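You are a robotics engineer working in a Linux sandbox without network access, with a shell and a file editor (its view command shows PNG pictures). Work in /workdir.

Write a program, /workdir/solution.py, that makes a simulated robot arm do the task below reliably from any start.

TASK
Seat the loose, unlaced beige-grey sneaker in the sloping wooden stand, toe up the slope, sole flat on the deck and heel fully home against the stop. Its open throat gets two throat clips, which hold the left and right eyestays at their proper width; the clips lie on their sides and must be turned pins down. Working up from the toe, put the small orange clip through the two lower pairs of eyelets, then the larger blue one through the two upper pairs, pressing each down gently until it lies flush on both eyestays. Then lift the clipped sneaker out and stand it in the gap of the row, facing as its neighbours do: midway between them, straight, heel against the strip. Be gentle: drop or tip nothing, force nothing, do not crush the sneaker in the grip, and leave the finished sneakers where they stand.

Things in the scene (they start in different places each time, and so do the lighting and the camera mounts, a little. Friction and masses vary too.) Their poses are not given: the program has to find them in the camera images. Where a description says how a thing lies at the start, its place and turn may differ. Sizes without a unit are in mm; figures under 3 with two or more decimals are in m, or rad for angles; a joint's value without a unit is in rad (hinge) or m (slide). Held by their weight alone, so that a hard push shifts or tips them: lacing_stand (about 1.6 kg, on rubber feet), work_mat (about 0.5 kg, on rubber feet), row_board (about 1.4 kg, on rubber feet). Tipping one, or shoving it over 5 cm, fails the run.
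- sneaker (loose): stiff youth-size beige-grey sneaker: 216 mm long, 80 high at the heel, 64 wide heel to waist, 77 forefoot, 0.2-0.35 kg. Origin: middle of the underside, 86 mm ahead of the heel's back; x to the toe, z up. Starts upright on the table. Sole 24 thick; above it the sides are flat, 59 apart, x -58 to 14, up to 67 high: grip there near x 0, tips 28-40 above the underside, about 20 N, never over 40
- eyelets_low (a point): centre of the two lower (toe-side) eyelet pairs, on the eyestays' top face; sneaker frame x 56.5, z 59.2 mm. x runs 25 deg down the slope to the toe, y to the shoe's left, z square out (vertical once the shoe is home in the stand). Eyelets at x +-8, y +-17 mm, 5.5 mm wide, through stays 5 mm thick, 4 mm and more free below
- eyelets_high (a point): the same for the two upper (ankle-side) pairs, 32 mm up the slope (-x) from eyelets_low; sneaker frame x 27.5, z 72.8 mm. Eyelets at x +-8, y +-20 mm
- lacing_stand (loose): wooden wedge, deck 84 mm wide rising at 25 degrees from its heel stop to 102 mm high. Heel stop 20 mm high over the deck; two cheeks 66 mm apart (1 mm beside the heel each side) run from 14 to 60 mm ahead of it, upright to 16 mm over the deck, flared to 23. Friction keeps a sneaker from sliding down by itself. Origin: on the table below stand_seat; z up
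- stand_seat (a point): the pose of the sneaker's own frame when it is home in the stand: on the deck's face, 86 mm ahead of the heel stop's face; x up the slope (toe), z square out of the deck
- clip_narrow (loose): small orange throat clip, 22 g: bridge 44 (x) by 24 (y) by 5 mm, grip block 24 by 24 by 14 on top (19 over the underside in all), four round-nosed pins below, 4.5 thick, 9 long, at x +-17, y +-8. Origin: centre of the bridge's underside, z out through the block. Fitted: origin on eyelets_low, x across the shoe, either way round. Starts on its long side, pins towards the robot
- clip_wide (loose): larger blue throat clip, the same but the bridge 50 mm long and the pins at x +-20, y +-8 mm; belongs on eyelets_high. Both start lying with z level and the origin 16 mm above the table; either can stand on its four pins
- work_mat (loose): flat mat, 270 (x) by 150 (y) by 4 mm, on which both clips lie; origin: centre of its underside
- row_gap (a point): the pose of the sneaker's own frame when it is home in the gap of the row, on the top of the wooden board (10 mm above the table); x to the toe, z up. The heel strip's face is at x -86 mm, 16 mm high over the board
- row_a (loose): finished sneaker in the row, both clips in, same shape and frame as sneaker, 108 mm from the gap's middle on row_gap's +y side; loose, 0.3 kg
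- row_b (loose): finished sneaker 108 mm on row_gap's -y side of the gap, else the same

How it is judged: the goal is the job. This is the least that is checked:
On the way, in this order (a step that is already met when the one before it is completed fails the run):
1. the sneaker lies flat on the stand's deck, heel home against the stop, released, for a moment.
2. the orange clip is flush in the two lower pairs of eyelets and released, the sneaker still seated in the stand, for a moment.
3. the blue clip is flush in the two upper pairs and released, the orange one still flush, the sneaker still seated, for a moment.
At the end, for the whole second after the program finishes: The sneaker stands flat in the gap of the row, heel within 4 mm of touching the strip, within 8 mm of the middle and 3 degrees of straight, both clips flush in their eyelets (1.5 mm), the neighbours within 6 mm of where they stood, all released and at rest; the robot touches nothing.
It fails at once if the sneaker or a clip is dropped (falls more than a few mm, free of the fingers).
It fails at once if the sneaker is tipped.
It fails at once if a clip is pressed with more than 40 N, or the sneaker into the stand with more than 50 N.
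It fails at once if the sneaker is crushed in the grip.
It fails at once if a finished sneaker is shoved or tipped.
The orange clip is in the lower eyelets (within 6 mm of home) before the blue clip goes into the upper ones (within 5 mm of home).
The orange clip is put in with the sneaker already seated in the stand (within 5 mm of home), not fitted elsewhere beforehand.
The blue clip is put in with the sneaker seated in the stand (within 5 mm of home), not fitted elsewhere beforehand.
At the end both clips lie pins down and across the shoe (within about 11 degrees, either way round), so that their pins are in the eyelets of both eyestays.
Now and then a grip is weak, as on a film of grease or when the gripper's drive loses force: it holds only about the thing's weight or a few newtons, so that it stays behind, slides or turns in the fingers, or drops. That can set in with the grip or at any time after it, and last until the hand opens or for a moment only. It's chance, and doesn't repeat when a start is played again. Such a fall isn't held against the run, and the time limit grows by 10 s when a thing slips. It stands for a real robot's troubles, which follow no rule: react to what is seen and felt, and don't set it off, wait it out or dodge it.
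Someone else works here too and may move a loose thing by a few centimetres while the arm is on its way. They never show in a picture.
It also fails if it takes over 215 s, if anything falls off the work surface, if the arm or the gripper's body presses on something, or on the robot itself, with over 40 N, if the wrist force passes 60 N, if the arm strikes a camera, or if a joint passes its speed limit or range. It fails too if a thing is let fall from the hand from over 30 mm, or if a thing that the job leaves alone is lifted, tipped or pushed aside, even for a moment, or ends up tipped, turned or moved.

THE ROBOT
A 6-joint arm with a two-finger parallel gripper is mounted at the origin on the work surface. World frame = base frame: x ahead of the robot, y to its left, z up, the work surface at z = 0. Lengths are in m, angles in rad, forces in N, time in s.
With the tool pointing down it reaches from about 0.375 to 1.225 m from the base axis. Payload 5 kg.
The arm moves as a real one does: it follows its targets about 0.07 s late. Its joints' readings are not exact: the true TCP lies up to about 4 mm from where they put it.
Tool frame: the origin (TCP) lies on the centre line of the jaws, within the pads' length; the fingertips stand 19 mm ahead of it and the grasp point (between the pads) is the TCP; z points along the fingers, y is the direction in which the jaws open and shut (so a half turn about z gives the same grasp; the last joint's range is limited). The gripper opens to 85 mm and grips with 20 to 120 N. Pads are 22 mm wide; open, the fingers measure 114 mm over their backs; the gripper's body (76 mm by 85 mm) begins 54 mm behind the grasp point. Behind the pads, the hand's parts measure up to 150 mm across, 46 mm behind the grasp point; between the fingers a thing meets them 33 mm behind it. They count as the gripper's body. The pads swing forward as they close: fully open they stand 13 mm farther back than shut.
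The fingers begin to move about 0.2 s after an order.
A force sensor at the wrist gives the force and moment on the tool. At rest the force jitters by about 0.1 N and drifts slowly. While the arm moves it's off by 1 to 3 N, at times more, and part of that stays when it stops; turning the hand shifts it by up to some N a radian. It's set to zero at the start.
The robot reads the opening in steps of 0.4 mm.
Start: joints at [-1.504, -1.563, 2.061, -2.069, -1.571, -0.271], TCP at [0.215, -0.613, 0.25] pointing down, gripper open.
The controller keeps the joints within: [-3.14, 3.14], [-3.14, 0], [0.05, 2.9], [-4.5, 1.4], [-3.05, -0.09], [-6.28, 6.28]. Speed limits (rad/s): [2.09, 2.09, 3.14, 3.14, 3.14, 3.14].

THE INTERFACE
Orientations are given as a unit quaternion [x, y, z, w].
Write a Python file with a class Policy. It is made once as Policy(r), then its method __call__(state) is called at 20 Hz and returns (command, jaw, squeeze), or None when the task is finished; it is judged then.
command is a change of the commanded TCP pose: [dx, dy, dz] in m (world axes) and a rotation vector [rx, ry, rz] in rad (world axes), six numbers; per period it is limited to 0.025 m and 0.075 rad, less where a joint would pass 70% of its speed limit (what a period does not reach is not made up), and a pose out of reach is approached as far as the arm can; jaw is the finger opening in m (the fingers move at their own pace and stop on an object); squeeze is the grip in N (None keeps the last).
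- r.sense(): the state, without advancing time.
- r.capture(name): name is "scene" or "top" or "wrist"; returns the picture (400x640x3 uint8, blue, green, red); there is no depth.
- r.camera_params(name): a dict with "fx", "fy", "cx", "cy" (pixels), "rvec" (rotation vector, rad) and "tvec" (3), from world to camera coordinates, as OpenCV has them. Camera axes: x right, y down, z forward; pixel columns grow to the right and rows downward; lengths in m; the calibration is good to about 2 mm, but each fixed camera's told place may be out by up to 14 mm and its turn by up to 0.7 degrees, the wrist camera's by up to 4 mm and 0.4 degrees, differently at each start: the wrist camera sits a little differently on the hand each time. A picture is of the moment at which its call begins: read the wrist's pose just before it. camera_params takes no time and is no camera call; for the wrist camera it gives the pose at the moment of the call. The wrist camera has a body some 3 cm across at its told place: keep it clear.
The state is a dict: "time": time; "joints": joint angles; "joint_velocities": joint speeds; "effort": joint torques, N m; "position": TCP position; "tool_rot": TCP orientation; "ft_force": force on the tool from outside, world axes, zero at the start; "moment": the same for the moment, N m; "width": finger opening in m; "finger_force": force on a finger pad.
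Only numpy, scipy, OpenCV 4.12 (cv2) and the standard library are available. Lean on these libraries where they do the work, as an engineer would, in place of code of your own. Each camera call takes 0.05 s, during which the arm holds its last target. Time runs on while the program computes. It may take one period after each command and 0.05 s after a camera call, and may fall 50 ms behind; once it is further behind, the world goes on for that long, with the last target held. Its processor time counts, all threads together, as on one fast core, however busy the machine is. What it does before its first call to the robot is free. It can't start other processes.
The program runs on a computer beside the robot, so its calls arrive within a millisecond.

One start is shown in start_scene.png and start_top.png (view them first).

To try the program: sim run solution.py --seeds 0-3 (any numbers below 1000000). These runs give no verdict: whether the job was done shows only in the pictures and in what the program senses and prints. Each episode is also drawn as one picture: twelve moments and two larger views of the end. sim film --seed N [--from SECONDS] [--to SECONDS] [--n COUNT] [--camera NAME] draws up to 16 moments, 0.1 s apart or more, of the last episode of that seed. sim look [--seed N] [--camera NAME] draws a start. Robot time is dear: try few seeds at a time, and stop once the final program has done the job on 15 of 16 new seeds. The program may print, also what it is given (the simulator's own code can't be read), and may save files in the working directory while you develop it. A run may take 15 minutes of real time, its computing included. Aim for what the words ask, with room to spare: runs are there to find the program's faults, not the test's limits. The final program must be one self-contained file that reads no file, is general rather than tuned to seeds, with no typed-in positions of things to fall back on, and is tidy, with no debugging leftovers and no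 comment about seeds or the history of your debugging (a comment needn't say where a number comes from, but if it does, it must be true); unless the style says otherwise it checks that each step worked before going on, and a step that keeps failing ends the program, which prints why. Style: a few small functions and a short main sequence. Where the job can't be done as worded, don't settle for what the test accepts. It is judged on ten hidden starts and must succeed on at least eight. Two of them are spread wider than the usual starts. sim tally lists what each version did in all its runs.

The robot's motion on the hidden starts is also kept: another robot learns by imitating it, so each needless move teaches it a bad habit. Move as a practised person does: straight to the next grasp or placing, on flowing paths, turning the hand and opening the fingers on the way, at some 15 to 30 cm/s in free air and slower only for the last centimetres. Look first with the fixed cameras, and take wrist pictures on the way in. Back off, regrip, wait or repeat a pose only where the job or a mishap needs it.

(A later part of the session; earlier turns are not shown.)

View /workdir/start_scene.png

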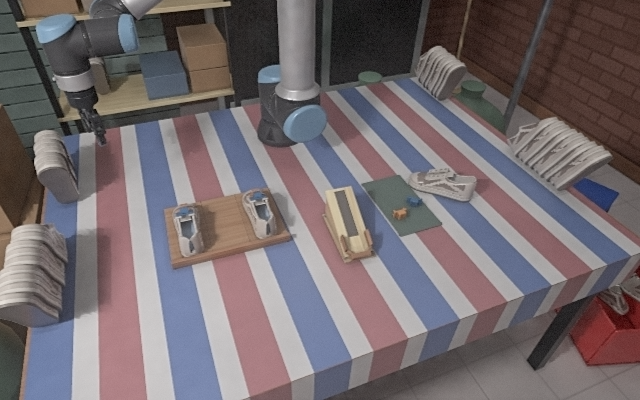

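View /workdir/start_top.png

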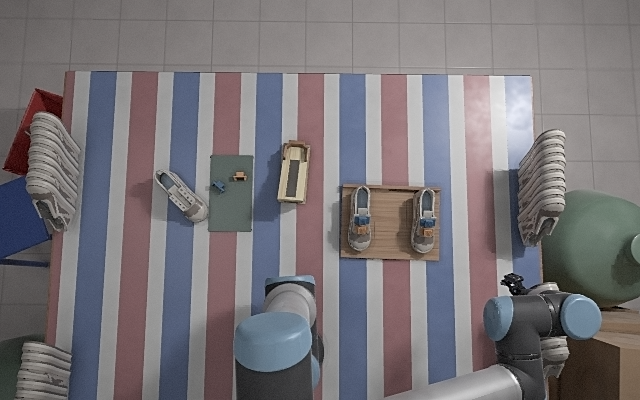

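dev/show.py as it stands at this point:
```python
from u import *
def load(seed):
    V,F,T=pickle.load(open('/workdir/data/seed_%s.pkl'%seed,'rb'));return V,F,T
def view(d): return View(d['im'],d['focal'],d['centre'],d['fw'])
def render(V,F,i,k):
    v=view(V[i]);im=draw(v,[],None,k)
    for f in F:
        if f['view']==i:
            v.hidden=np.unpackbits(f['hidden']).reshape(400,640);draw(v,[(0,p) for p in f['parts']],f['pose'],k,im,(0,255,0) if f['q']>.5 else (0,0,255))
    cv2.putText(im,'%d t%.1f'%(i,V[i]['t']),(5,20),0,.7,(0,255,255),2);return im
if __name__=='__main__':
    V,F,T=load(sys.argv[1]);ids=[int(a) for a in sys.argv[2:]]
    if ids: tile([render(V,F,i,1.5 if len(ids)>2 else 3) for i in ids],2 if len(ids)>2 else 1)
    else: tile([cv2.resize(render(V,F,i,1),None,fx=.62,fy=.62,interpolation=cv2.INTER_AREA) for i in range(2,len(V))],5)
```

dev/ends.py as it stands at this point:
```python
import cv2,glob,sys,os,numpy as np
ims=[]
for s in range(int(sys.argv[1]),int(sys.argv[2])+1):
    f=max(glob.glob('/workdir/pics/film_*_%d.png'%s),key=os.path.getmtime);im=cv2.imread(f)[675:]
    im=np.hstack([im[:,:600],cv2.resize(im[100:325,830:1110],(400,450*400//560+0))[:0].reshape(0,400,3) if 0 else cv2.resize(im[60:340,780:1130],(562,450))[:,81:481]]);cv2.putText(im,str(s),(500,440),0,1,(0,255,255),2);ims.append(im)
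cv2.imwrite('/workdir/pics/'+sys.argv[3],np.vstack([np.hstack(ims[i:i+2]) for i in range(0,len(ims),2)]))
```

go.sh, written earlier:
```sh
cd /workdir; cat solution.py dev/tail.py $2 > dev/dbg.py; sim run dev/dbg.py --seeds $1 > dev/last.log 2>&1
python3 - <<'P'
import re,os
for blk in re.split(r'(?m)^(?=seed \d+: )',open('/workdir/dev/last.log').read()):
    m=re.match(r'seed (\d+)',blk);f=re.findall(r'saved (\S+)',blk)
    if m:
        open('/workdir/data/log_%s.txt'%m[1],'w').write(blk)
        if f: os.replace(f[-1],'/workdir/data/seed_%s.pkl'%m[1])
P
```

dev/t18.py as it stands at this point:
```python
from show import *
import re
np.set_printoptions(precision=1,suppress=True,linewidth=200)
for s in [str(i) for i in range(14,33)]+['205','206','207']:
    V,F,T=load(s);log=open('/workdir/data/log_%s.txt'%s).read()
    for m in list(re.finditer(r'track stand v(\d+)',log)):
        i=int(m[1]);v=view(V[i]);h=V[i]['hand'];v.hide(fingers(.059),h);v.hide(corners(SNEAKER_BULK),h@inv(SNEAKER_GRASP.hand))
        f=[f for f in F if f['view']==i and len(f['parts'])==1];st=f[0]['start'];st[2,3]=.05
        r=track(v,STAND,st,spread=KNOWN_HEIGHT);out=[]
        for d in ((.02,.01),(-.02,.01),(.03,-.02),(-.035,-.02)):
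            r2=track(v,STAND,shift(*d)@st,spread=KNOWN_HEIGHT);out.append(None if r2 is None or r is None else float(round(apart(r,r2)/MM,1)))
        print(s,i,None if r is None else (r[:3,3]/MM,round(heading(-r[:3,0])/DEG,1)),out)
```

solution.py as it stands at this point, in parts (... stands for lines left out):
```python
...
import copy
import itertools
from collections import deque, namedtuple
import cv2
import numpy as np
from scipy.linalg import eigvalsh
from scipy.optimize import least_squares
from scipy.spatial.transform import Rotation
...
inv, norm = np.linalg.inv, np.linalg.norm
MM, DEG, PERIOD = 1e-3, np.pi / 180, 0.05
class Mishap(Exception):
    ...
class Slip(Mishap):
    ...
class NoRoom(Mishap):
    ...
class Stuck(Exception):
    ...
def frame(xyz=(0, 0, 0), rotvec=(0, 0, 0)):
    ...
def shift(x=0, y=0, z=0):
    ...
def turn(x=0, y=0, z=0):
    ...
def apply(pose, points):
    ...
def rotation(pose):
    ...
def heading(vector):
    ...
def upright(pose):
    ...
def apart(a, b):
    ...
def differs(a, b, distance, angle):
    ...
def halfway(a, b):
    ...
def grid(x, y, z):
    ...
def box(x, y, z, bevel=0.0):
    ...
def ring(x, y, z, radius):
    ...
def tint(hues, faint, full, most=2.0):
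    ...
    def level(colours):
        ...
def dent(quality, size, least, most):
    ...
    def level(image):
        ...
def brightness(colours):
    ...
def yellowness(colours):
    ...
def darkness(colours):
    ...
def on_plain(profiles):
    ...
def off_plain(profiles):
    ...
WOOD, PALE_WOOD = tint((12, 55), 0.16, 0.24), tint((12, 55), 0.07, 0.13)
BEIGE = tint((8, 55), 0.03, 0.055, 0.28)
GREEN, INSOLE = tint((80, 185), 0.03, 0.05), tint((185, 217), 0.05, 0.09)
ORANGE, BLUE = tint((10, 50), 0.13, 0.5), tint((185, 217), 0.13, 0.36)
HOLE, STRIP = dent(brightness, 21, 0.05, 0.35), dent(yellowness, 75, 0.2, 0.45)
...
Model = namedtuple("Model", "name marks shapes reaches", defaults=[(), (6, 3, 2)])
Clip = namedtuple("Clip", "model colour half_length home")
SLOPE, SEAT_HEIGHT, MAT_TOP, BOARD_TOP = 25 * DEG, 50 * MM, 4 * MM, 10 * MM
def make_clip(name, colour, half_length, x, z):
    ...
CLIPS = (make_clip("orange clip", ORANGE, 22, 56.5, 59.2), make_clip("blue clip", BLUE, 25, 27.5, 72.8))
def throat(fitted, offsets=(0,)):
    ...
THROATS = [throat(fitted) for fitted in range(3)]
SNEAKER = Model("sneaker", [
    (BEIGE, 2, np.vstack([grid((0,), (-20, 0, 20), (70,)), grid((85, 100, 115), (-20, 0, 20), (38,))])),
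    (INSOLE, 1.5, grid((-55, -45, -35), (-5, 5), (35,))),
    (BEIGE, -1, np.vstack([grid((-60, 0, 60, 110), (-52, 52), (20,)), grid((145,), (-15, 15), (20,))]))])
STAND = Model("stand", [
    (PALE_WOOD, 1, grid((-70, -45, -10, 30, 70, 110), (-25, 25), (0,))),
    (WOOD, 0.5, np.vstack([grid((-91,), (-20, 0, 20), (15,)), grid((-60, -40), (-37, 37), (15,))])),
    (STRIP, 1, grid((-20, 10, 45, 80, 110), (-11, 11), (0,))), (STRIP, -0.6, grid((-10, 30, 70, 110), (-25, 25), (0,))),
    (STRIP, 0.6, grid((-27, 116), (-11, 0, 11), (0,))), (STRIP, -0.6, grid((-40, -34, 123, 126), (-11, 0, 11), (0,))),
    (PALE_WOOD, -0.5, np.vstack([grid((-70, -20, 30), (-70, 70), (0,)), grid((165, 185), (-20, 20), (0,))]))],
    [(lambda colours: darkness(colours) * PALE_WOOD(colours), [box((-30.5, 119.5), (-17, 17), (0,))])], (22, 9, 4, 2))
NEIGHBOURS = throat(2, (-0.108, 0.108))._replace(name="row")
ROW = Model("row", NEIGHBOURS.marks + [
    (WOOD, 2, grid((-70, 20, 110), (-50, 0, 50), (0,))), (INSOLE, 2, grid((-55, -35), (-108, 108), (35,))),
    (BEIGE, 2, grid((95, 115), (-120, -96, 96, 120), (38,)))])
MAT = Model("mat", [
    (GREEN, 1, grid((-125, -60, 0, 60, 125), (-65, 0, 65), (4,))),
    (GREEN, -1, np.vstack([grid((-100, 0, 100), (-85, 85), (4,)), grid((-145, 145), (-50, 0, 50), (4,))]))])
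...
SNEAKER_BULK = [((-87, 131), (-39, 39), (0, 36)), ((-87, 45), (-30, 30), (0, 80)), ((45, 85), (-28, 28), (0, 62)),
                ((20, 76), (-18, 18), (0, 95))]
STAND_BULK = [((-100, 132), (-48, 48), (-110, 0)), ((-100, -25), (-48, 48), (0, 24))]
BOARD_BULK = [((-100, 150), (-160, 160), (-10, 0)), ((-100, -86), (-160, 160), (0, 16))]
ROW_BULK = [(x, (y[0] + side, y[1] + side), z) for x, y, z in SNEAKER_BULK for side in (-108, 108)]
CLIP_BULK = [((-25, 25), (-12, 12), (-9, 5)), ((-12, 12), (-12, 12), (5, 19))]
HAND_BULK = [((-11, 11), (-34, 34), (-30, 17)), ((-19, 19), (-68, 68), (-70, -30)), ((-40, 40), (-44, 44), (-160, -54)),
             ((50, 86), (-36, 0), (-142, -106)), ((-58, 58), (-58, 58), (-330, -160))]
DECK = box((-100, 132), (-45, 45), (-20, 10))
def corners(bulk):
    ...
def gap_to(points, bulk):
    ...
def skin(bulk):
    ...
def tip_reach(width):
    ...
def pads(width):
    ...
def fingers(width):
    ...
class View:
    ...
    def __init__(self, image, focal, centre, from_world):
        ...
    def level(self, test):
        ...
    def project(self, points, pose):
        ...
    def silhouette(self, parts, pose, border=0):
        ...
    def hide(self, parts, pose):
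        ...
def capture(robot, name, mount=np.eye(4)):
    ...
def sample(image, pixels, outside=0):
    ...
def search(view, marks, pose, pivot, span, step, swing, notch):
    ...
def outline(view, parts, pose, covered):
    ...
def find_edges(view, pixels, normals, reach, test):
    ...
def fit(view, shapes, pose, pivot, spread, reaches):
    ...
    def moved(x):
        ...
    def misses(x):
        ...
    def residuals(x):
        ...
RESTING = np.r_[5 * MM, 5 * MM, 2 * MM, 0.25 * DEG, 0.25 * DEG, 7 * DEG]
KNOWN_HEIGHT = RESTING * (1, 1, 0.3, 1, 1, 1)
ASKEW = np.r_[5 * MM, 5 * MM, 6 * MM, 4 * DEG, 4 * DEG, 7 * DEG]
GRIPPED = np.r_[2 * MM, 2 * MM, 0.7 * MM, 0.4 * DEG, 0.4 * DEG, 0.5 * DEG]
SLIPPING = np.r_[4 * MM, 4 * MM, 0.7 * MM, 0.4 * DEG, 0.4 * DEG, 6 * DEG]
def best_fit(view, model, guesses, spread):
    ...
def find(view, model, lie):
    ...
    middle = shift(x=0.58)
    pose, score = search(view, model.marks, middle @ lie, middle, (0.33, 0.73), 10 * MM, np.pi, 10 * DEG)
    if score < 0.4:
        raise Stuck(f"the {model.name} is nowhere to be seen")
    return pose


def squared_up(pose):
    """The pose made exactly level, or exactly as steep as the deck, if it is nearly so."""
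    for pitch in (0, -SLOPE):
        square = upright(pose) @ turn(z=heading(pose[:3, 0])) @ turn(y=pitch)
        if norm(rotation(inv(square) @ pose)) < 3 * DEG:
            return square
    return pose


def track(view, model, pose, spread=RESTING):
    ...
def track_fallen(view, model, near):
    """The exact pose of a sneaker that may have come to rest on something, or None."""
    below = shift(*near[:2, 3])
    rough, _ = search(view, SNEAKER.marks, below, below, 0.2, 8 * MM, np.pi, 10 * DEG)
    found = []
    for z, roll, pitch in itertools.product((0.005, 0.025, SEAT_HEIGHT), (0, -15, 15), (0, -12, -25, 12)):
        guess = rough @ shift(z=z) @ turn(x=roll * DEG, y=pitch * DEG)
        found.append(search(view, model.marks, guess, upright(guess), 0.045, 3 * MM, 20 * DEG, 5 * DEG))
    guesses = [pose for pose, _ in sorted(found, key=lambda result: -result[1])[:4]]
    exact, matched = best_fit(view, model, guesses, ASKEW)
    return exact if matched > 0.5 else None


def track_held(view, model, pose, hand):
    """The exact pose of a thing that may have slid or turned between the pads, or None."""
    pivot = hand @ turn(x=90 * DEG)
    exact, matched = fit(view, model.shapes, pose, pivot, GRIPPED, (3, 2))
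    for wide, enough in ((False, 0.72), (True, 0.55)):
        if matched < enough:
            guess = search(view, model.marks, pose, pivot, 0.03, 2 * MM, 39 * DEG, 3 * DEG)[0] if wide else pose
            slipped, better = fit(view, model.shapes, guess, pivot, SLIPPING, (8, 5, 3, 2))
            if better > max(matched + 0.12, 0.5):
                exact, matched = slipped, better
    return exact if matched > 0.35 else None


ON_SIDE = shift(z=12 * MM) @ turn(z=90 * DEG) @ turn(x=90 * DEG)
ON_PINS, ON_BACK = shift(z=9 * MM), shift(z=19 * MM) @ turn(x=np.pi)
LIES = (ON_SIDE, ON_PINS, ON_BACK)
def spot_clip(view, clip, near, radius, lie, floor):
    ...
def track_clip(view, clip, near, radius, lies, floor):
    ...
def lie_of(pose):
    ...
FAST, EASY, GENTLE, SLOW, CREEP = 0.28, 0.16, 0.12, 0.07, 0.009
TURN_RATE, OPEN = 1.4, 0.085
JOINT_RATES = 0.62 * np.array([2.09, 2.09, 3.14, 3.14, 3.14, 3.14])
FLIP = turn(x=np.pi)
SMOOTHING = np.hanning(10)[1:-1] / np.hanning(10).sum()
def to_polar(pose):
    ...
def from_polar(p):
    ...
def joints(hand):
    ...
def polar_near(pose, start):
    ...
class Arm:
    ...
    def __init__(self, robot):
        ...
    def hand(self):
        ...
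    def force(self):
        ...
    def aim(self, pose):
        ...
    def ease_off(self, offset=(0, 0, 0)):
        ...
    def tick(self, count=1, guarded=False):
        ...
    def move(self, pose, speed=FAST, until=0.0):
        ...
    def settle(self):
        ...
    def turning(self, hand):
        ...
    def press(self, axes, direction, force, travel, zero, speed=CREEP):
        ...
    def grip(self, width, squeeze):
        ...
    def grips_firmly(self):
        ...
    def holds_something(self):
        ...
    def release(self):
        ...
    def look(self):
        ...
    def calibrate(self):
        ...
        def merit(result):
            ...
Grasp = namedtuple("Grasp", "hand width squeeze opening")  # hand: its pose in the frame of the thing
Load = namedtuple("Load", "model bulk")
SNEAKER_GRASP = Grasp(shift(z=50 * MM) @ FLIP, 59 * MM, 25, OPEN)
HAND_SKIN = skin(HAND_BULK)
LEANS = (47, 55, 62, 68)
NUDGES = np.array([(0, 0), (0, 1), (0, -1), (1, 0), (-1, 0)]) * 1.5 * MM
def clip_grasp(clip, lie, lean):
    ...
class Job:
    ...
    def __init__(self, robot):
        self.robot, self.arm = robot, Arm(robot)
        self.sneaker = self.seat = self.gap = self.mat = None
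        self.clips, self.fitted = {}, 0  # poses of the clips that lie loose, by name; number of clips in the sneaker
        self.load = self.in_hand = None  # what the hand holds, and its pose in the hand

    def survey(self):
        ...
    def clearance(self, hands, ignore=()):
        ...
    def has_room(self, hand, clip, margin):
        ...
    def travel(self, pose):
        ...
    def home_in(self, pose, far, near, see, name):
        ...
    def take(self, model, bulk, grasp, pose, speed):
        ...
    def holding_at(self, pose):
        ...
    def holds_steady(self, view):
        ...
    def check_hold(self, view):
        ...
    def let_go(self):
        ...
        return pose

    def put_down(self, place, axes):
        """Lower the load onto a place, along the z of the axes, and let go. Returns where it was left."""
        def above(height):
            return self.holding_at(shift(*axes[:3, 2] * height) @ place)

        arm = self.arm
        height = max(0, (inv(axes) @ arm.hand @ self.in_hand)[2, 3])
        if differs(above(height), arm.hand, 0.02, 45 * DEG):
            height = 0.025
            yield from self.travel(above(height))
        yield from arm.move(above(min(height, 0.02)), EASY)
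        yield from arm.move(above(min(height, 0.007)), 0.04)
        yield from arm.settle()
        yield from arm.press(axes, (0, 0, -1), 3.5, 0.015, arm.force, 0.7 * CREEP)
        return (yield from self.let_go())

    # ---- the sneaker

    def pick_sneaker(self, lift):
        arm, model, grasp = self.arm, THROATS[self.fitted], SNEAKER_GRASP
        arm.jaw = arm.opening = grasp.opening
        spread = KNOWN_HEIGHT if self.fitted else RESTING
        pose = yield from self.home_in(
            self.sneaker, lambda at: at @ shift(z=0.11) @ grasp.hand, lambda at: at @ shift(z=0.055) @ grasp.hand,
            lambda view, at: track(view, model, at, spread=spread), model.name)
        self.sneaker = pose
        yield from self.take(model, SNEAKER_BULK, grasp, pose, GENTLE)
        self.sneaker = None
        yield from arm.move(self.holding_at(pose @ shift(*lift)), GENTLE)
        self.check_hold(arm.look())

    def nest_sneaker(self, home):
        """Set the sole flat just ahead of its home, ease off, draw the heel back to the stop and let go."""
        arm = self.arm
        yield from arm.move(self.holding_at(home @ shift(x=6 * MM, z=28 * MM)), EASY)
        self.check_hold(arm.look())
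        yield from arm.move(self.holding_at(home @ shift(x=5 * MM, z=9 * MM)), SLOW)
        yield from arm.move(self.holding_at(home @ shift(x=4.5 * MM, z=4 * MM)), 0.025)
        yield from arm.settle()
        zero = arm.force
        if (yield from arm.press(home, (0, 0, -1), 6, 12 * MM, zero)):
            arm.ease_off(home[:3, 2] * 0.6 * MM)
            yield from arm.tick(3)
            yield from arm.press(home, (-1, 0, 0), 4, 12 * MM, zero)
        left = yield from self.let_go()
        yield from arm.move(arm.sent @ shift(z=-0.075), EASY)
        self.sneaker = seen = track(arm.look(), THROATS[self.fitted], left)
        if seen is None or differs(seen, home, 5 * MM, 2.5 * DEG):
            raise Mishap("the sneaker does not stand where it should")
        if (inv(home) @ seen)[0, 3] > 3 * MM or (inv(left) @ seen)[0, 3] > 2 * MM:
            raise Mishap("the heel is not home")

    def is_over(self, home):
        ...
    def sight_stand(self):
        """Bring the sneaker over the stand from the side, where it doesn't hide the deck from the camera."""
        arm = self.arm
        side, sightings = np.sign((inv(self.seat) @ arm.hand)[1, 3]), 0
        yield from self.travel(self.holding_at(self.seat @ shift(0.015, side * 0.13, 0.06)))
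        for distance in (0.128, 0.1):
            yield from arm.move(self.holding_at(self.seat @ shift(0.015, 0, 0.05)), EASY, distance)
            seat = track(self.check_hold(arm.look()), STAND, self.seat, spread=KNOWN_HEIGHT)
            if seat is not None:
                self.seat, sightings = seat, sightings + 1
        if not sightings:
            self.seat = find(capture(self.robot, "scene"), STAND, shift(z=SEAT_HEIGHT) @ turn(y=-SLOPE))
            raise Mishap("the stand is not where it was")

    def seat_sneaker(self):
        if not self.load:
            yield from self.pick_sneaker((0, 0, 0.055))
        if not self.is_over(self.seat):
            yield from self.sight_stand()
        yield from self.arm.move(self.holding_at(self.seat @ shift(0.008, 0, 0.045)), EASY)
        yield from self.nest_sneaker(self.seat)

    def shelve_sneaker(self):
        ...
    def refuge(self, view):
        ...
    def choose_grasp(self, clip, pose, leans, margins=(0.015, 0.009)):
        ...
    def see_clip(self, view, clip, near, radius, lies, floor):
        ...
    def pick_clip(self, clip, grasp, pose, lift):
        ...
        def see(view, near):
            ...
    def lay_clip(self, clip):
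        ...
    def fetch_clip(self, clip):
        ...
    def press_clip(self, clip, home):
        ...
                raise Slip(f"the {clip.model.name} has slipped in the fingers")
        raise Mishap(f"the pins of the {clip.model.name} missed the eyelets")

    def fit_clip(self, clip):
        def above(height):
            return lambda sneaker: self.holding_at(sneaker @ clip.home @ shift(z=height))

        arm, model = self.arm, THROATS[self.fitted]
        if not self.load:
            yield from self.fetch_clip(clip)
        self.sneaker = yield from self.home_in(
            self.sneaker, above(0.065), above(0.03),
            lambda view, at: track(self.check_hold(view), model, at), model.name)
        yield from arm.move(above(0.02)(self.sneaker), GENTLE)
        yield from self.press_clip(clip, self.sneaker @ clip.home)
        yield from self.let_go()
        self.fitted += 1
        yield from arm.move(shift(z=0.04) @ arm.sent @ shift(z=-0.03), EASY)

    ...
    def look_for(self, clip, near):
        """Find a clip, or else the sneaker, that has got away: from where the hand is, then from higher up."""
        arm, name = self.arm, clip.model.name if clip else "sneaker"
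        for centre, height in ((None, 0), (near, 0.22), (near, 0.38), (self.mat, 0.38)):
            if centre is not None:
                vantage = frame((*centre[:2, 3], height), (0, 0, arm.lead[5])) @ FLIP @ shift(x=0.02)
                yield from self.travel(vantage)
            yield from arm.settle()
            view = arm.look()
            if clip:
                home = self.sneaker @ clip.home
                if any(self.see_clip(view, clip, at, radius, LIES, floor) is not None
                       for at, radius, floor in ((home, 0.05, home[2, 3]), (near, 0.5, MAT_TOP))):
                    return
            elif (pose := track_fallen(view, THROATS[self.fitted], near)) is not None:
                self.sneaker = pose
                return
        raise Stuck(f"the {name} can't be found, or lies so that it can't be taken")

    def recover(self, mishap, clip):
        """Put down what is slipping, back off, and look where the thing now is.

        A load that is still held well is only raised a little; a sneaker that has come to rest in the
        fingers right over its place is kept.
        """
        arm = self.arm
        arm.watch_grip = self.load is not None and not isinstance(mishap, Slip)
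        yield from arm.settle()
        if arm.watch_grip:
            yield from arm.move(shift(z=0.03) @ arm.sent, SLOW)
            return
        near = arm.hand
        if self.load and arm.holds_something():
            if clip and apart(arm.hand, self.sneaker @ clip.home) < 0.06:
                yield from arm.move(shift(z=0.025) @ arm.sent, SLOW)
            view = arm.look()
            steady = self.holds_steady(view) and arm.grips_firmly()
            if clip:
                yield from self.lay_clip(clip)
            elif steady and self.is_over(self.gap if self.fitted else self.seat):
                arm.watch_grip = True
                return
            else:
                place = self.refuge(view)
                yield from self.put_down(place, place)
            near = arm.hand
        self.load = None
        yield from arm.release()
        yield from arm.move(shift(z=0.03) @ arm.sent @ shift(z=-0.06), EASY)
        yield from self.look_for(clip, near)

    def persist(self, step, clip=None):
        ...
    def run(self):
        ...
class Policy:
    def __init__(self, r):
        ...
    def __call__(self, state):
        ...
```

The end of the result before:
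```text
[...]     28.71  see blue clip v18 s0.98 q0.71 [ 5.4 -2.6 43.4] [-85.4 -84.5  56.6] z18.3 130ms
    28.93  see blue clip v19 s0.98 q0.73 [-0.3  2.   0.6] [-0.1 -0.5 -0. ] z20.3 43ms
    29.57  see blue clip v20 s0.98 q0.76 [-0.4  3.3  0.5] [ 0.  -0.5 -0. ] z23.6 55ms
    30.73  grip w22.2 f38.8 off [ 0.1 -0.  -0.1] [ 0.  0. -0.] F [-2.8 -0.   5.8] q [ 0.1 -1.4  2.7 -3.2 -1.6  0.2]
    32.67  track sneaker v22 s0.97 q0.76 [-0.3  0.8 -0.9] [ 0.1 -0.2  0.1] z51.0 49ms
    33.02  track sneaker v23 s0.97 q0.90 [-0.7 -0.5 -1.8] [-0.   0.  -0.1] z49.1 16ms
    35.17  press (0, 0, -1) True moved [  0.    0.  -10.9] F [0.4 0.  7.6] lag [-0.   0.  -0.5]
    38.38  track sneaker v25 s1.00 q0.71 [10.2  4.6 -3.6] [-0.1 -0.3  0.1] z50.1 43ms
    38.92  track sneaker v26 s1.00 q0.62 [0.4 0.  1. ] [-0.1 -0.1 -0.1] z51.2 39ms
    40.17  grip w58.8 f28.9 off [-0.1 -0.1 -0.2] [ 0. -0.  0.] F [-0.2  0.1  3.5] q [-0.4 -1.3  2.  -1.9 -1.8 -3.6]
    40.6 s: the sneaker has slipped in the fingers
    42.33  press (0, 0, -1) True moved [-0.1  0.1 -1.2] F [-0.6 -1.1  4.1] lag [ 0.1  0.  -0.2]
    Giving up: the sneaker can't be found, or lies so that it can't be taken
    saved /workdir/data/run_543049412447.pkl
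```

```bash
cd /workdir && python3 - <<'E'
s=open('solution.py').read()
def rep(a,b):
    global s
    assert s.count(a)==1,a
    s=s.replace(a,b)
rep('''    def pick_sneaker(self, lift):
''','''    def see_sneaker(self, view, near, spread=RESTING):
        """Track the sneaker with the finished ones, which look the same, masked out of the picture."""
        view.hide(corners(ROW_BULK), self.gap)
        return track(view, THROATS[self.fitted], near, spread)

    def pick_sneaker(self, lift):
''')
rep("lambda view, at: track(view, model, at, spread=spread), model.name)","lambda view, at: self.see_sneaker(view, at, spread), model.name)")
rep('''        self.sneaker = seen = track(arm.look(), THROATS[self.fitted], left)
''','''        seen = self.see_sneaker(arm.look(), left)
        self.sneaker = left if seen is None else seen
''')
rep('raise Mishap("the heel is not home")','raise Slip("the heel is not home")')
rep('''        side, sightings = np.sign((inv(self.seat) @ arm.hand)[1, 3]), 0
        yield from self.travel(self.holding_at(self.seat @ shift(0.015, side * 0.13, 0.06)))
''','''        sides = [self.holding_at(self.seat @ shift(0.015, y, 0.06)) for y in (-0.13, 0.13)]
        yield from self.travel(min(sides, key=lambda hand: (self.clearance([hand]) < 0.008, apart(hand, arm.hand))))
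        self.sure_of_seat = False
''')
rep('''self.seat, spread=KNOWN_HEIGHT)
            if seat is not None:
                self.seat, sightings = seat, sightings + 1
        if not sightings:
''','''self.seat, KNOWN_HEIGHT)
            if seat is not None:
                self.seat, self.sure_of_seat = seat, True
        if not self.sure_of_seat:
''')
rep('''        if not self.is_over(self.seat):
            yield from self.sight_stand()''','''        if not (self.sure_of_seat and self.is_over(self.seat)):
            yield from self.sight_stand()''')
rep('''        self.load = self.in_hand = None  # what the hand holds, and its pose in the hand
''','''        self.load = self.in_hand = None  # what the hand holds, and its pose in the hand
        self.sure_of_seat = False
''')
rep('''        arm, model = self.arm, THROATS[self.fitted]
        if not self.load:
            yield from self.fetch_clip(clip)''','''        arm = self.arm
        if not self.load:
            yield from self.fetch_clip(clip)''')
rep("lambda view, at: track(self.check_hold(view), model, at), model.name)",'lambda view, at: self.see_sneaker(self.check_hold(view), at), SNEAKER.name)')
rep('''            elif (pose := track_fallen(view, THROATS[self.fitted], near)) is not None:
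''','''            elif ((pose := self.see_sneaker(view, near)) is not None
                  or (pose := track_fallen(view, THROATS[self.fitted], near)) is not None):
''')
rep('''        arm.watch_grip = self.load is not None and not isinstance(mishap, Slip)
''','''        arm.watch_grip = self.load is not None and not isinstance(mishap, Slip)
        self.sure_of_seat &= isinstance(mishap, Slip)
''')
rep('''        near = arm.hand
        if self.load and arm.holds_something():''','''        if self.load:
            near = arm.hand @ self.in_hand
        else:
            near = self.clips[clip.model.name] if clip else self.sneaker
        if self.load and arm.holds_something():''')
rep('''                yield from self.put_down(place, place)
            near = arm.hand
''','''                yield from self.put_down(place, place)
            near = arm.hand @ self.in_hand
''')
rep("rough, _ = search(view, SNEAKER.marks, below,","rough, _ = search(view, SNEAKER.marks + model.marks, below,")
open('solution.py','w').write(s)
E
cd dev; cat > t29.py <<'E'
from show import *
import re,v21
np.set_printoptions(precision=1,suppress=True,linewidth=200)
for s in [str(i) for i in range(22,33)]+['206','207']:
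    V,F,T=load(s);log=open('/workdir/data/log_%s.txt'%s).read();out=[]
    for m in re.finditer(r'track sneaker v(\d+)',log):
        i=int(m[1])
        if re.search(r'held .* v%d '%i,log): continue
        f=max([f for f in F if f['view']==i],key=lambda f:f['q']);fitted=2 if len(f['parts'])==2 and len(f['parts'][0])==2 else 0
        r=[]
        for M in (v21,S):
            d=V[i];v=M.View(d['im'],d['focal'],d['centre'],d['fw']);v.hide(fingers(.085),d['hand'])
            p=M.track_fallen(v,M.THROATS[fitted],f['pose']);r.append('N' if p is None else '.' if not differs(p,f['pose'],8*MM,6*DEG) else 'X')
        out.append('%d%s:%s'%(fitted,'s' if f['pose'][2,3]>.03 else 't',''.join(r)))
    print(s,*out)
E
python3 t29.py
```

```text
22 0t:.. 0t:.. 0s:.. 2s:.. 2s:X. 2t:.. 2t:.. 2t:..
23 0t:.. 0t:.. 0t:.. 0s:.. 2s:N. 2s:.. 2t:.X
24 0t:.. 0t:.. 0t:.. 0s:.. 2s:N. 2s:NN 2t:..
25 0t:.. 0t:.. 0s:.. 2s:X. 2s:.N 2t:N.
26 0t:X. 0t:.. 0s:.. 2s:N. 2s:XX 2t:..
27 0t:.. 0t:.. 0t:.. 0s:.. 2s:.. 2s:XX 2t:..
28 0t:.. 0t:.. 0s:.. 2s:.X 2s:XX 2t:..
29 0t:.X 0t:.. 0s:.. 2s:NX 2s:NX 2t:..
30 0t:.. 0t:.. 0s:.. 2s:NX 2s:N. 2s:N. 2s:N. 2t:..
31 0t:.. 0t:.. 0s:.. 2s:XX 2s:XN 2t:..
32 0t:.. 0t:.. 0s:.. 2s:NN 2s:NX 2t:..
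206 0t:.. 0t:.. 0t:.. 0s:.. 2s:N. 2s:N. 2t:NX 2t:X. 2t:.X
207 0t:.. 0t:.. 0s:.. 2s:.. 2s:NN 2t:..
```

```bash
cd /workdir/dev && cat > t29.py <<'E'
from show import *
import re
np.set_printoptions(precision=0,suppress=True,linewidth=200)
of=S.best_fit;L=[0]
def bf(*a):
    L[0]=of(*a);return L[0]
S.best_fit=bf
n=0;bad=0
for s in [str(i) for i in range(22,33)]+['206','207']:
    V,F,T=load(s);log=open('/workdir/data/log_%s.txt'%s).read();out=[]
    for m in re.finditer(r'track sneaker v(\d+)',log):
        i=int(m[1])
        if re.search(r'held .* v%d '%i,log): continue
        f=max([f for f in F if f['view']==i],key=lambda f:f['q']);fitted=2 if len(f['parts'])==2 and len(f['parts'][0])==2 else 0
        d=V[i];v=View(d['im'],d['focal'],d['centre'],d['fw']);v.hide(fingers(.085),d['hand'])
        g=[f for f in F if len(f['parts'])==4 and len(f['parts'][0])==2 and len(f['parts'][1])==2 and len(f['parts'][2])==2]
        v.hide(corners(ROW_BULK),max(g,key=lambda f:f['q'])['pose'])
        t=time.process_time();p=track_fallen(v,THROATS[fitted],f['pose']);t=time.process_time()-t;n+=1
        if p is None or differs(p,f['pose'],5*MM,3*DEG):
            bad+=1;e=inv(f['pose'])@L[0][0];print(s,i,fitted,'z%.0f'%(f['pose'][2,3]/MM),'None' if p is None else 'X',e[:3,3]/MM,rotation(e)/DEG,'q%.2f true %.2f'%(L[0][1],f['q']))
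print(n,bad,t)
E
python3 t29.py
```

```text
22 2 0 z0 X [0. 5. 4.] [ 2.  0. -1.] q0.80 true 0.77
22 26 2 z50 X [ 1. -2. -5.] [-1. -1.  0.] q0.78 true 0.92
24 2 0 z1 X [-1.  7. -1.] [ 5.  1. -2.] q0.79 true 0.76
24 24 2 z50 None [ -5.   3. -16.] [ 1.  2. -0.] q0.44 true 0.90
25 2 0 z0 X [-3.  6.  4.] [ 4.  3. -2.] q0.87 true 0.84
25 21 2 z50 X [-3.  4.  1.] [ 2.  2. -1.] q0.72 true 0.77
25 22 2 z50 None [ -0.  -9. -22.] [-3. -2.  2.] q0.36 true 0.71
26 22 2 z50 X [ -1.  -5. -11.] [-2. -0.  1.] q0.60 true 0.83
27 25 2 z50 X [ 2. -6. -2.] [-4. -2.  1.] q0.88 true 0.88
27 26 2 z50 X [ 2. -6. -9.] [-3. -2.  2.] q0.66 true 0.87
28 2 0 z0 X [-1.  5.  1.] [ 4.  1. -1.] q0.84 true 0.87
28 21 2 z50 X [ 1.  1. -9.] [ 2. -1.  0.] q0.75 true 0.79
28 22 2 z50 X [  0.  -3. -10.] [-1. -1.  1.] q0.58 true 0.83
29 2 0 z-0 X [-6.  3. 16.] [-1.  7.  0.] q0.76 true 0.81
29 26 2 z49 X [ 1. -1. -9.] [-0. -1.  0.] q0.70 true 0.84
29 27 2 z49 X [  1.  -4. -10.] [-1. -1.  1.] q0.69 true 0.83
31 26 2 z50 X [-0.  2. -8.] [ 2. -0. -1.] q0.84 true 0.82
31 27 2 z49 None [ -4.   4. -30.] [ 2.  0. -1.] q0.41 true 0.81
32 26 2 z50 None [ -4.   5. -38.] [ 1.  0. -1.] q0.45 true 0.84
32 27 2 z49 X [ 1. -0. -9.] [ 0. -2. -1.] q0.69 true 0.83
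206 28 2 z12 X [ 2. -6. -5.] [-3. -2.  2.] q0.64 true 0.71
206 30 2 z7 X [  0. 107.   3.] [-2.  1. -3.] q0.72 true 0.80
206 31 2 z8 X [  2. 109.  -2.] [-0. -1. -3.] q0.77 true 0.82
207 33 2 z50 None [ -1.  -9. -27.] [-3. -1.  1.] q0.39 true 0.79
88 24 0.18934112699999872
```

```bash
cd /workdir && python3 - <<'E'
s=open('solution.py').read()
def rep(a,b):
    global s
    assert s.count(a)==1,a
    s=s.replace(a,b)
rep("def squared_up(pose):","def squared_up(pose, within=3 * DEG):")
rep("if norm(rotation(inv(square) @ pose)) < 3 * DEG:","if norm(rotation(inv(square) @ pose)) < within:")
rep('''    exact, matched = best_fit(view, model, guesses, ASKEW)
    return exact if matched > 0.5 else None
''','''    askew, matched = best_fit(view, model, guesses, ASKEW)
    square, matched_square = best_fit(view, model, [squared_up(askew, 9 * DEG)], RESTING)
    if matched_square > max(matched - 0.08, 0.5):
        return square
    return askew if matched > 0.5 else None
''')
open('solution.py','w').write(s)
E
cd dev; python3 t29.py; cd ..; python3 -m pyflakes solution.py; awk 'length>120' solution.py; bash dev/go.sh 205-206
```

```text
22 31 2 z12 X [-0.  5.  1.] [ 4.  0. -1.] q0.85 true 0.86
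22 32 2 z10 X [-0.  5.  1.] [ 3.  0. -1.] q0.83 true 0.85
24 2 0 z1 X [-1.  4. -1.] [-0. -0. -0.] q0.42 true 0.76
24 24 2 z50 None [ -2.   0. -12.] [-0. -0. -0.] q0.42 true 0.90
25 2 0 z0 X [-5.  4. -1.] [-0.  0. -0.] q0.26 true 0.84
25 22 2 z50 None [ -1. -12. -22.] [ 1. -0.  3.] q0.36 true 0.71
27 25 2 z50 X [-0. -4.  1.] [0. 0. 0.] q0.31 true 0.88
27 26 2 z50 X [  0.  -7. -10.] [0. 0. 1.] q0.22 true 0.87
29 2 0 z-0 X [-6.  3. 14.] [ 0. -0.  0.] q0.33 true 0.81
31 27 2 z49 X [ -3.   1. -31.] [ 0. -0.  0.] q0.56 true 0.81
32 26 2 z50 None [ -4.   4. -37.] [-0. -0. -0.] q0.45 true 0.84
206 28 2 z12 X [ 1. -8. -7.] [0. 0. 4.] q0.05 true 0.71
206 30 2 z7 X [  1. 110.   2.] [-0.  0. -3.] q0.68 true 0.80
206 31 2 z8 X [  1. 109.  -0.] [ 0.  0. -3.] q0.76 true 0.82
207 33 2 z50 None [ -3.  -7. -25.] [-0. -0. -0.] q0.29 true 0.79
88 15 0.20364492199999873
```

```bash
cd /workdir && cat dev/last.log | head; python3 - <<'E'
s=open('solution.py').read()
a=s.index("    askew, matched = best_fit(view, model, guesses, ASKEW)");b=s.index("def track_held")
s=s[:a]+'''    askew, matched = best_fit(view, model, guesses, ASKEW)
    if matched < 0.5:
        return None
    square = track(view, model, squared_up(askew, 9 * DEG))
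    return askew if square is None else square


'''+s[b:]
open('solution.py','w').write(s)
E
cd dev; python3 t29.py
```

```text
seed 205: ran (52.72 s, 0.97 s of it while the program computed)
  peaks (forces smoothed over 0.04 s; joint_speed as a share of its limit): {'wrist_N': 9.95, 'joint_speed': 0.59}; upsets: ['sneaker was moved 21 mm at 5.6 s']
  printed:
    6.04  track sneaker v2 s1.00 q0.72 [  4.  -27.9   1.1] [-0.  0.  3.] z1.1 47ms
    6.29  track sneaker v3 s1.00 q0.89 [ 0.3 -0.4 -0.3] [ 0.  0. -0.] z0.8 11ms
    6.84  track sneaker v4 s1.00 q0.94 [ 0.4  0.1 -0.3] [ 0. -0. -0.] z0.6 16ms
    8.09  grip w58.8 f29.5 off [ 0.1 -0.1 -0.1] [0. 0. 0.] F [0.2 0.3 1.3] q [ 0.5 -1.3  2.2 -2.5 -1.6  1. ]
    8.3 s: the grip has given way
    8.74  held sneaker v5 s1.00 q0.93 [ -0.4   0.3 -29.6] [ 0.2  0.2 -0.2] 87ms
    13.29  press (0, 0, -1) False moved [ -0.   -0.  -14.8] F [-0.5 -0.8  1.3] lag [-0.  -0.  -0.3]
22 31 2 z12 X [-0.  5.  1.] [ 4.  0. -1.] q0.85 true 0.86
22 32 2 z10 X [-0.  5.  1.] [ 3.  0. -1.] q0.83 true 0.85
24 24 2 z50 None [ -5.   3. -16.] [ 1.  2. -0.] q0.44 true 0.90
25 22 2 z50 None [ -0.  -9. -22.] [-3. -2.  2.] q0.36 true 0.71
31 27 2 z49 None [ -4.   4. -30.] [ 2.  0. -1.] q0.41 true 0.81
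32 26 2 z50 None [ -4.   5. -38.] [ 1.  0. -1.] q0.45 true 0.84
206 37 2 z12 X [ 0. -2. -5.] [0. 0. 1.] q0.53 true 0.71
207 33 2 z50 None [ -1.  -9. -27.] [-3. -1.  1.] q0.39 true 0.79
88 8 0.2203838349999998
```

```bash
cd /workdir && cut -c1-170 dev/last.log; python3 dev/ends.py 205 206 e1.png
```

View /workdir/pics/e1.png

```text
seed 205: ran (52.72 s, 0.97 s of it while the program computed)
  peaks (forces smoothed over 0.04 s; joint_speed as a share of its limit): {'wrist_N': 9.95, 'joint_speed': 0.59}; upsets: ['sneaker was moved 21 mm at 5.6 s']
  printed:
    6.04  track sneaker v2 s1.00 q0.72 [  4.  -27.9   1.1] [-0.  0.  3.] z1.1 47ms
    6.29  track sneaker v3 s1.00 q0.89 [ 0.3 -0.4 -0.3] [ 0.  0. -0.] z0.8 11ms
    6.84  track sneaker v4 s1.00 q0.94 [ 0.4  0.1 -0.3] [ 0. -0. -0.] z0.6 16ms
    8.09  grip w58.8 f29.5 off [ 0.1 -0.1 -0.1] [0. 0. 0.] F [0.2 0.3 1.3] q [ 0.5 -1.3  2.2 -2.5 -1.6  1. ]
    8.3 s: the grip has given way
    8.74  held sneaker v5 s1.00 q0.93 [ -0.4   0.3 -29.6] [ 0.2  0.2 -0.2] 87ms
    13.29  press (0, 0, -1) False moved [ -0.   -0.  -14.8] F [-0.5 -0.8  1.3] lag [-0.  -0.  -0.3]
    14.69  track sneaker v6 s1.00 q0.91 [ 0.2 -0.2 14.1] [-0.  -0.2  0.1] z-0.0 16ms
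    14.84  track sneaker v7 s1.00 q0.91 [-0.2  0.2  1.1] [ 0.   0.2 -0.1] z1.1 16ms
    15.34  track sneaker v8 s1.00 q0.93 [ 0.  -0.1 -0.8] [ 0.  0. -0.] z0.3 11ms
    16.59  grip w58.8 f29.6 off [ 0.1 -0.1 -0.1] [ 0.  0. -0.] F [0.1 0.4 1.5] q [ 0.5 -1.3  2.2 -2.5 -1.6  1. ]
    17.09  held sneaker v9 s1.00 q0.93 [-0.3  0.2  0.7] [ 0.1  0.3 -0. ] 12ms
    19.29  held sneaker v10 s1.00 q0.95 [-0.2  0.6  0.5] [ 0.3  0.2 -0.2] 12ms
    19.29  track stand v10 s0.88 q0.67 [ 2.3  3.1 -2.2] [-0.1  0.2 -0.4] z49.0 64ms
    19.59  held sneaker v11 s0.88 q0.95 [-0.1  0.4  0.3] [ 0.2  0.1 -0.1] 11ms
    19.59  track stand v11 s0.88 q0.97 [ 0.6 -0.5  0.9] [-0.2 -0.1  0.1] z50.1 11ms
    20.14  held sneaker v12 s0.88 q0.94 [-0.1  0.2  0.2] [ 0.1  0.1 -0.1] 11ms
    21.54  press (0, 0, -1) True moved [-0.2  0.2 -1.9] F [ 1.5 -0.7  6.2] lag [ 0.2 -0.1 -0.5]
    22.29  press (-1, 0, 0) True moved [-4.3  0.  -0. ] F [7.3 0.  5.1] lag [-0.4  0.   0.1]
    23.14  track sneaker v13 s0.88 q0.90 [ 0.5 -0.7 -2.3] [0.2 0.3 0.3] z50.4 16ms
    24.39  see orange clip v14 s0.88 q0.85 [-3.1  0.7 -5.7] [-0.   3.2  0. ] z16.7 43ms
    25.04  see orange clip v15 s0.88 q0.77 [-0.8 -0.1 -0. ] [0. 0. 0.] z16.5 44ms
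    26.24  grip w22.5 f39.4 off [-0.   0.  -0.1] [-0. -0. -0.] F [ 0.1 -0.7  2.8] q [ 0.  -1.1  1.9 -1.7 -1.5  3.3]
    26.54  held orange clip v16 s0.88 q0.83 [-0.2  0.3  0.2] [ 0.  -0.  -0.1] 8ms
    29.14  held orange clip v17 s0.88 q0.91 [ 0.1  0.  -0.2] [0.1 0.1 0.1] 8ms
    29.14  track sneaker v17 s0.88 q0.91 [-0.6  0.7 -0.1] [ 0.2 -0.1  0.1] z50.1 11ms
    29.49  held orange clip v18 s0.88 q0.95 [0.1 0.4 0.1] [-0.  -0.1  0. ] 8ms
    29.49  track sneaker v18 s0.88 q0.95 [-0.2 -0.  -0.1] [ 0.   0.  -0.2] z49.9 11ms
    31.64  press (0, 0, -1) True moved [  0.    0.  -10.9] F [-0.3 -0.6  6. ] lag [-0.   0.  -0.6]
    31.64  held orange clip v19 s0.88 q0.94 [ 0.  -1.1 -0.5] [-0.2 -0.  -0.1] 7ms
    33.89  see blue clip v20 s0.88 q0.63 [ 0.3 -0.7 -1.2] [ 0.1 -2.4  0. ] z15.3 43ms
    34.59  see blue clip v21 s0.88 q0.81 [0.4 1.2 0.3] [-0.  -0.6 -0. ] z16.5 44ms
    35.79  grip w22.5 f40.1 off [ 0.1 -0.  -0.1] [ 0.  0. -0.] F [-2.7  0.3  5.3] q [ 0.1 -1.4  2.7 -3.3 -1.6  0.1]
    36.09  held blue clip v22 s0.88 q0.86 [-0.1  0.1  0.1] [ 0.6  0.1 -0.2] 8ms
    37.74  held blue clip v23 s0.88 q0.85 [ 0.   0.5 -0.3] [ 0.   0.1 -0. ] 7ms
    37.74  track sneaker v23 s0.98 q0.79 [0.2 0.4 0.5] [-0.1 -0.1  0.1] z50.4 47ms
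    38.09  held blue clip v24 s0.98 q0.81 [-0.  -0.2 -0.4] [ 0.8 -0.  -0. ] 8ms
    38.09  track sneaker v24 s0.98 q0.92 [ 0.1 -0.3 -0.9] [ 0.1 -0.  -0.1] z49.7 10ms
    40.19  press (0, 0, -1) True moved [  0.   -0.  -10.9] F [-0.2 -0.6  5.6] lag [ 0.   0.  -0.6]
    40.19  held blue clip v25 s0.98 q0.55 [-0.2  0.4 -0. ] [0.  0.2 0.1] 19ms
    43.34  track sneaker v26 s0.98 q0.84 [ 0.4 -0.8 -0.1] [-0.1 -0.1  0.2] z49.7 12ms
    43.89  track sneaker v27 s0.98 q0.84 [0.3 0.4 0.1] [0.  0.1 0.1] z49.9 11ms
    45.14  grip w58.8 f29.2 off [-0.  -0.  -0.1] [ 0. -0.  0.] F [-0.5 -0.1  2.1] q [-0.4 -1.3  2.  -1.9 -1.8  2.7]
    45.54  held sneaker v28 s0.98 q0.84 [-0.4  0.   1.3] [-0.3  0.5 -0.1] 11ms
    46.99  held sneaker v29 s0.98 q0.72 [ 0.9  0.1 -0.3] [-0.  -0.1 -0. ] 12ms
    46.99  track row v29 s0.75 q0.76 [ 3.1 -4.8  0.8] [-0.1 -0.1  0. ] z10.8 59ms
    47.34  held sneaker v30 s0.75 q0.85 [-0.1  0.3  0.1] [-0.1  0.4 -0. ] 11ms
    47.34  track row v30 s0.75 q0.85 [-0.4 -0.5 -0.1] [-0.1 -0.   0.1] z10.8 11ms
    47.79  held sneaker v31 s0.75 q0.87 [-0.1  0.   0.1] [-0.1  0.3 -0.1] 12ms
    49.29  press (0, 0, -1) True moved [-0.   0.  -3.8] F [ 1.5 -1.7  8.7] lag [-0.1  0.2 -0.4]
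    50.04  press (-1, 0, 0) True moved [-4.5 -0.1 -0.1] F [6.1 0.1 1.1] lag [-0.7  0.2  0.3]
    50.89  track sneaker v32 s0.75 q0.88 [0.2 0.1 0.1] [ 0.3  0.  -0. ] z11.1 12ms
    saved /workdir/data/run_294448676641.pkl
seed 206: ran (55.88 s, 0.98 s of it while the program computed)
  peaks (forces smoothed over 0.04 s; joint_speed as a share of its limit): {'wrist_N': 11.72, 'joint_speed': 0.49}; upsets: ['sneaker was moved 22 mm at 5.4 s']
  printed:
    5.67  track sneaker v2 s0.96 q0.67 [  8.7 -22.9  -1.5] [-0.   0.1 -7.4] z-1.5 52ms
    6.27  track sneaker v3 s1.00 q0.78 [-1.9  0.9  0.2] [-0.1 -0.   0. ] z-1.3 47ms
    7.52  grip w58.8 f29.2 off [-0.1  0.1 -0.1] [-0. -0. -0.] F [0.6 0.1 1.6] q [ 0.4 -1.2  2.1 -2.5 -1.6  4.2]
    8.02  held sneaker v4 s0.99 q0.85 [ -1.9   0.3 -21.6] [0.1 1.7 0.1] 83ms
    8.0 s: the sneaker has slipped in the fingers
    8.47  held sneaker v5 s0.99 q0.84 [ 0.2  0.2 -0.1] [ 0.1 -0.1 -0.1] 11ms
    10.42  press (0, 0, -1) True moved [-0.1 -0.3 -4.2] F [ 1.  -0.3  3.6] lag [-0.  -0.  -0.1]
    11.82  track sneaker v6 s0.99 q0.85 [ 0.3 -0.  -2.4] [0.  0.1 0. ] z0.1 16ms
    11.97  track sneaker v7 s0.99 q0.84 [ 0.1  0.  -0.2] [-0.  -0.1 -0.1] z-0.1 15ms
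    12.52  track sneaker v8 s1.00 q0.80 [-0.1 -0.1 -1.1] [-0.1  0.   0.1] z-1.1 44ms
    13.77  grip w58.8 f30.4 off [-0.   0.1 -0.1] [-0. -0. -0.] F [1.  0.5 1.6] q [ 0.4 -1.2  2.1 -2.5 -1.6  4.2]
    14.27  held sneaker v9 s1.00 q0.84 [-0.5  0.4  2.1] [ 0.2  0.5 -0.1] 16ms
    15.97  held sneaker v10 s1.00 q0.79 [-0.3  0.5  0.9] [ 0.2  0.2 -0.1] 12ms
    15.97  track stand v10 s1.00 q0.89 [-6.1 -1.5  3.7] [-0.1  0.   0.3] z50.8 15ms
    16.17  held sneaker v11 s1.00 q0.80 [-0.2  0.3  0.5] [ 0.1  0.1 -0.1] 11ms
    16.17  track stand v11 s1.00 q0.97 [-0.1 -0.2  0.3] [0.2 0.1 0.3] z51.0 11ms
    16.77  held sneaker v12 s1.00 q0.82 [-0.1  0.1  0.1] [ 0.1  0.  -0. ] 11ms
    18.27  press (0, 0, -1) True moved [-0.2  0.1 -3.3] F [ 1.7 -0.6  6.7] lag [ 0.2 -0.1 -0.5]
    19.02  press (-1, 0, 0) True moved [-4.3  0.  -0. ] F [ 7.5 -0.3  3.9] lag [-0.6  0.   0.1]
    19.87  track sneaker v13 s1.00 q0.94 [ 0.7 -0.7 -1.9] [0.2 0.2 0.2] z50.5 12ms
    21.02  see orange clip v14 s1.00 q0.77 [2.5 0.9 8.4] [  0.  -12.9   0. ] z16.9 43ms
    21.67  see orange clip v15 s1.00 q0.71 [-1.2 -0.4  0.1] [-0.   0.2  0. ] z16.5 48ms
    22.87  grip w22.5 f39.3 off [-0.   0.  -0.1] [ 0. -0. -0.] F [0.5 0.2 2.9] q [ 0.1 -1.1  2.  -1.8 -1.6  3.1]
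    23.17  held orange clip v16 s1.00 q0.82 [-0.2 -0.3 -0.2] [-0.1 -0.1 -0. ] 8ms
    23.5 s: the grip has given way
    23.87  held orange clip v17 s1.00 q0.73 [-0.  -2.8  0.5] [-6.   0.1  0.1] 19ms
    26.27  press (0, 0, -1) True moved [ 0.1  0.  -6.8] F [-1.1  0.9  9.5] lag [-0.1 -0.  -0.3]
    27.57  see orange clip v18 s1.00 q0.00 None 8ms
    27.57  see orange clip v18 s1.00 q0.76 [-0. -0. -0.] [-0.   0.6  0. ] z16.2 119ms
    27.83  see orange clip v19 s1.00 q0.77 [ 0.1 -0.1 -0.2] [0. 0. 0.] z16.1 43ms
    28.48  see orange clip v20 s1.00 q0.69 [-0.2  0.   0.1] [-0.  -0.2 -0. ] z16.2 39ms
    29.68  grip w22.5 f39.7 off [-0.  -0.  -0.2] [ 0. -0.  0.] F [0.1 0.8 3.1] q [ 0.2 -1.2  2.  -1.7 -1.8  2.9]
    29.93  held orange clip v21 s1.00 q0.73 [ 0.1 -0.4 -0.3] [-0.2 -0.2 -0. ] 23ms
    32.23  held orange clip v22 s1.00 q0.92 [0.  0.8 0.3] [-0.1 -0.  -0.1] 8ms
    32.23  track sneaker v22 s1.00 q0.89 [-0.3  0.1 -0.9] [ 0.1 -0.1  0.2] z49.6 11ms
    32.63  held orange clip v23 s1.00 q0.96 [-0.   0.4  0.2] [-0.2 -0.1 -0.1] 3ms
    32.63  track sneaker v23 s1.00 q0.91 [-0.4 -0.   0.1] [-0.1 -0.  -0.3] z49.4 15ms
    34.73  press (0, 0, -1) True moved [  0.    0.  -10.8] F [-0.6 -0.5  9.4] lag [-0.   0.  -0.6]
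    34.73  held orange clip v24 s1.00 q0.94 [ 0.  -0.8 -0.2] [-0.1 -0.  -0. ] 8ms
    37.18  see blue clip v25 s1.00 q0.82 [ 3.1  0.5 -1.5] [-0.   1.7  0. ] z16.5 47ms
    37.83  see blue clip v26 s1.00 q0.79 [-1.   0.4  1.5] [ 0.  -0.4 -0. ] z16.8 48ms
    39.03  grip w22.5 f39.2 off [ 0.   0.1 -0.1] [-0. -0. -0.] F [-0.  -1.   2.8] q [-0.2 -1.2  2.1 -2.1 -0.9 -2.2]
    39.28  held blue clip v27 s1.00 q0.86 [ 0.  -0.1 -0.4] [0.  0.4 0.2] 3ms
    41.08  held blue clip v28 s1.00 q0.92 [-0.1  0.5 -0. ] [-0.2 -0.2 -0.1] 4ms
    41.08  track sneaker v28 s0.68 q0.69 [1.3 0.5 1.7] [-0.5 -0.3 -1.1] z51.5 43ms
    41.43  held blue clip v29 s0.68 q0.97 [-0.1  0.3  0. ] [-0.2 -0.1 -0. ] 8ms
    41.43  track sneaker v29 s0.68 q0.87 [-0.9 -0.3 -1.3] [0.5 0.  1.1] z49.9 11ms
    43.53  press (0, 0, -1) True moved [  0.    0.  -10.8] F [-0.2 -1.   8.1] lag [-0.   0.  -0.6]
    43.53  held blue clip v30 s0.68 q0.87 [ 0.   0.1 -0.1] [-0.2 -0.1 -0.1] 7ms
    46.68  track sneaker v31 s0.99 q0.79 [ 0.  -0.5 -0.2] [-0.2  0.1 -0.2] z49.7 32ms
    47.23  track sneaker v32 s0.99 q0.81 [ 0.2  0.5 -0.8] [0.1 0.1 0.2] z49.1 12ms
    48.48  grip w58.8 f29.1 off [-0.  -0.  -0.1] [ 0. -0. -0.] F [0.3 0.5 2.1] q [-0.3 -1.3  2.1 -1.9 -1.8  2.7]
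    48.88  held sneaker v33 s0.99 q0.91 [-0.8 -0.2  1.6] [-0.2  0.7  0. ] 7ms
    50.23  held sneaker v34 s0.99 q0.89 [ 0.6 -0.2  0.7] [-0.   0.2  0.2] 11ms
    50.23  track row v34 s0.68 q0.72 [-11.   -7.1  -1.1] [-0.1 -0.1  0.2] z8.9 47ms
    50.63  held sneaker v35 s0.68 q0.83 [ 0.5 -0.2 -0.2] [-0.  -0.1  0.2] 11ms
    50.63  track row v35 s1.00 q0.79 [-0.5 -1.9  1.3] [-0.4 -0.   0.3] z10.2 51ms
    51.08  held sneaker v36 s1.00 q0.85 [ 0.2 -0.1 -0.1] [-0.2 -0.  -0.1] 11ms
    52.58  press (0, 0, -1) True moved [-0.2  0.1 -3.6] F [ 2.1 -2.7 12.4] lag [-0.   0.  -0.5]
    53.28  press (-1, 0, 0) True moved [-4.  -0.1 -0.1] F [4.8 0.1 1.2] lag [-0.9  0.1  0.3]
    54.13  track sneaker v37 s0.85 q0.71 [0.2 0.4 0.9] [ 0.3  0.  -0.2] z11.5 43ms
    saved /workdir/data/run_319638297819.pkl
seed 205 drawn, picture: /workdir/pics/film_98_205.png
seed 206 drawn, picture: /workdir/pics/film_98_206.png
2 run
```

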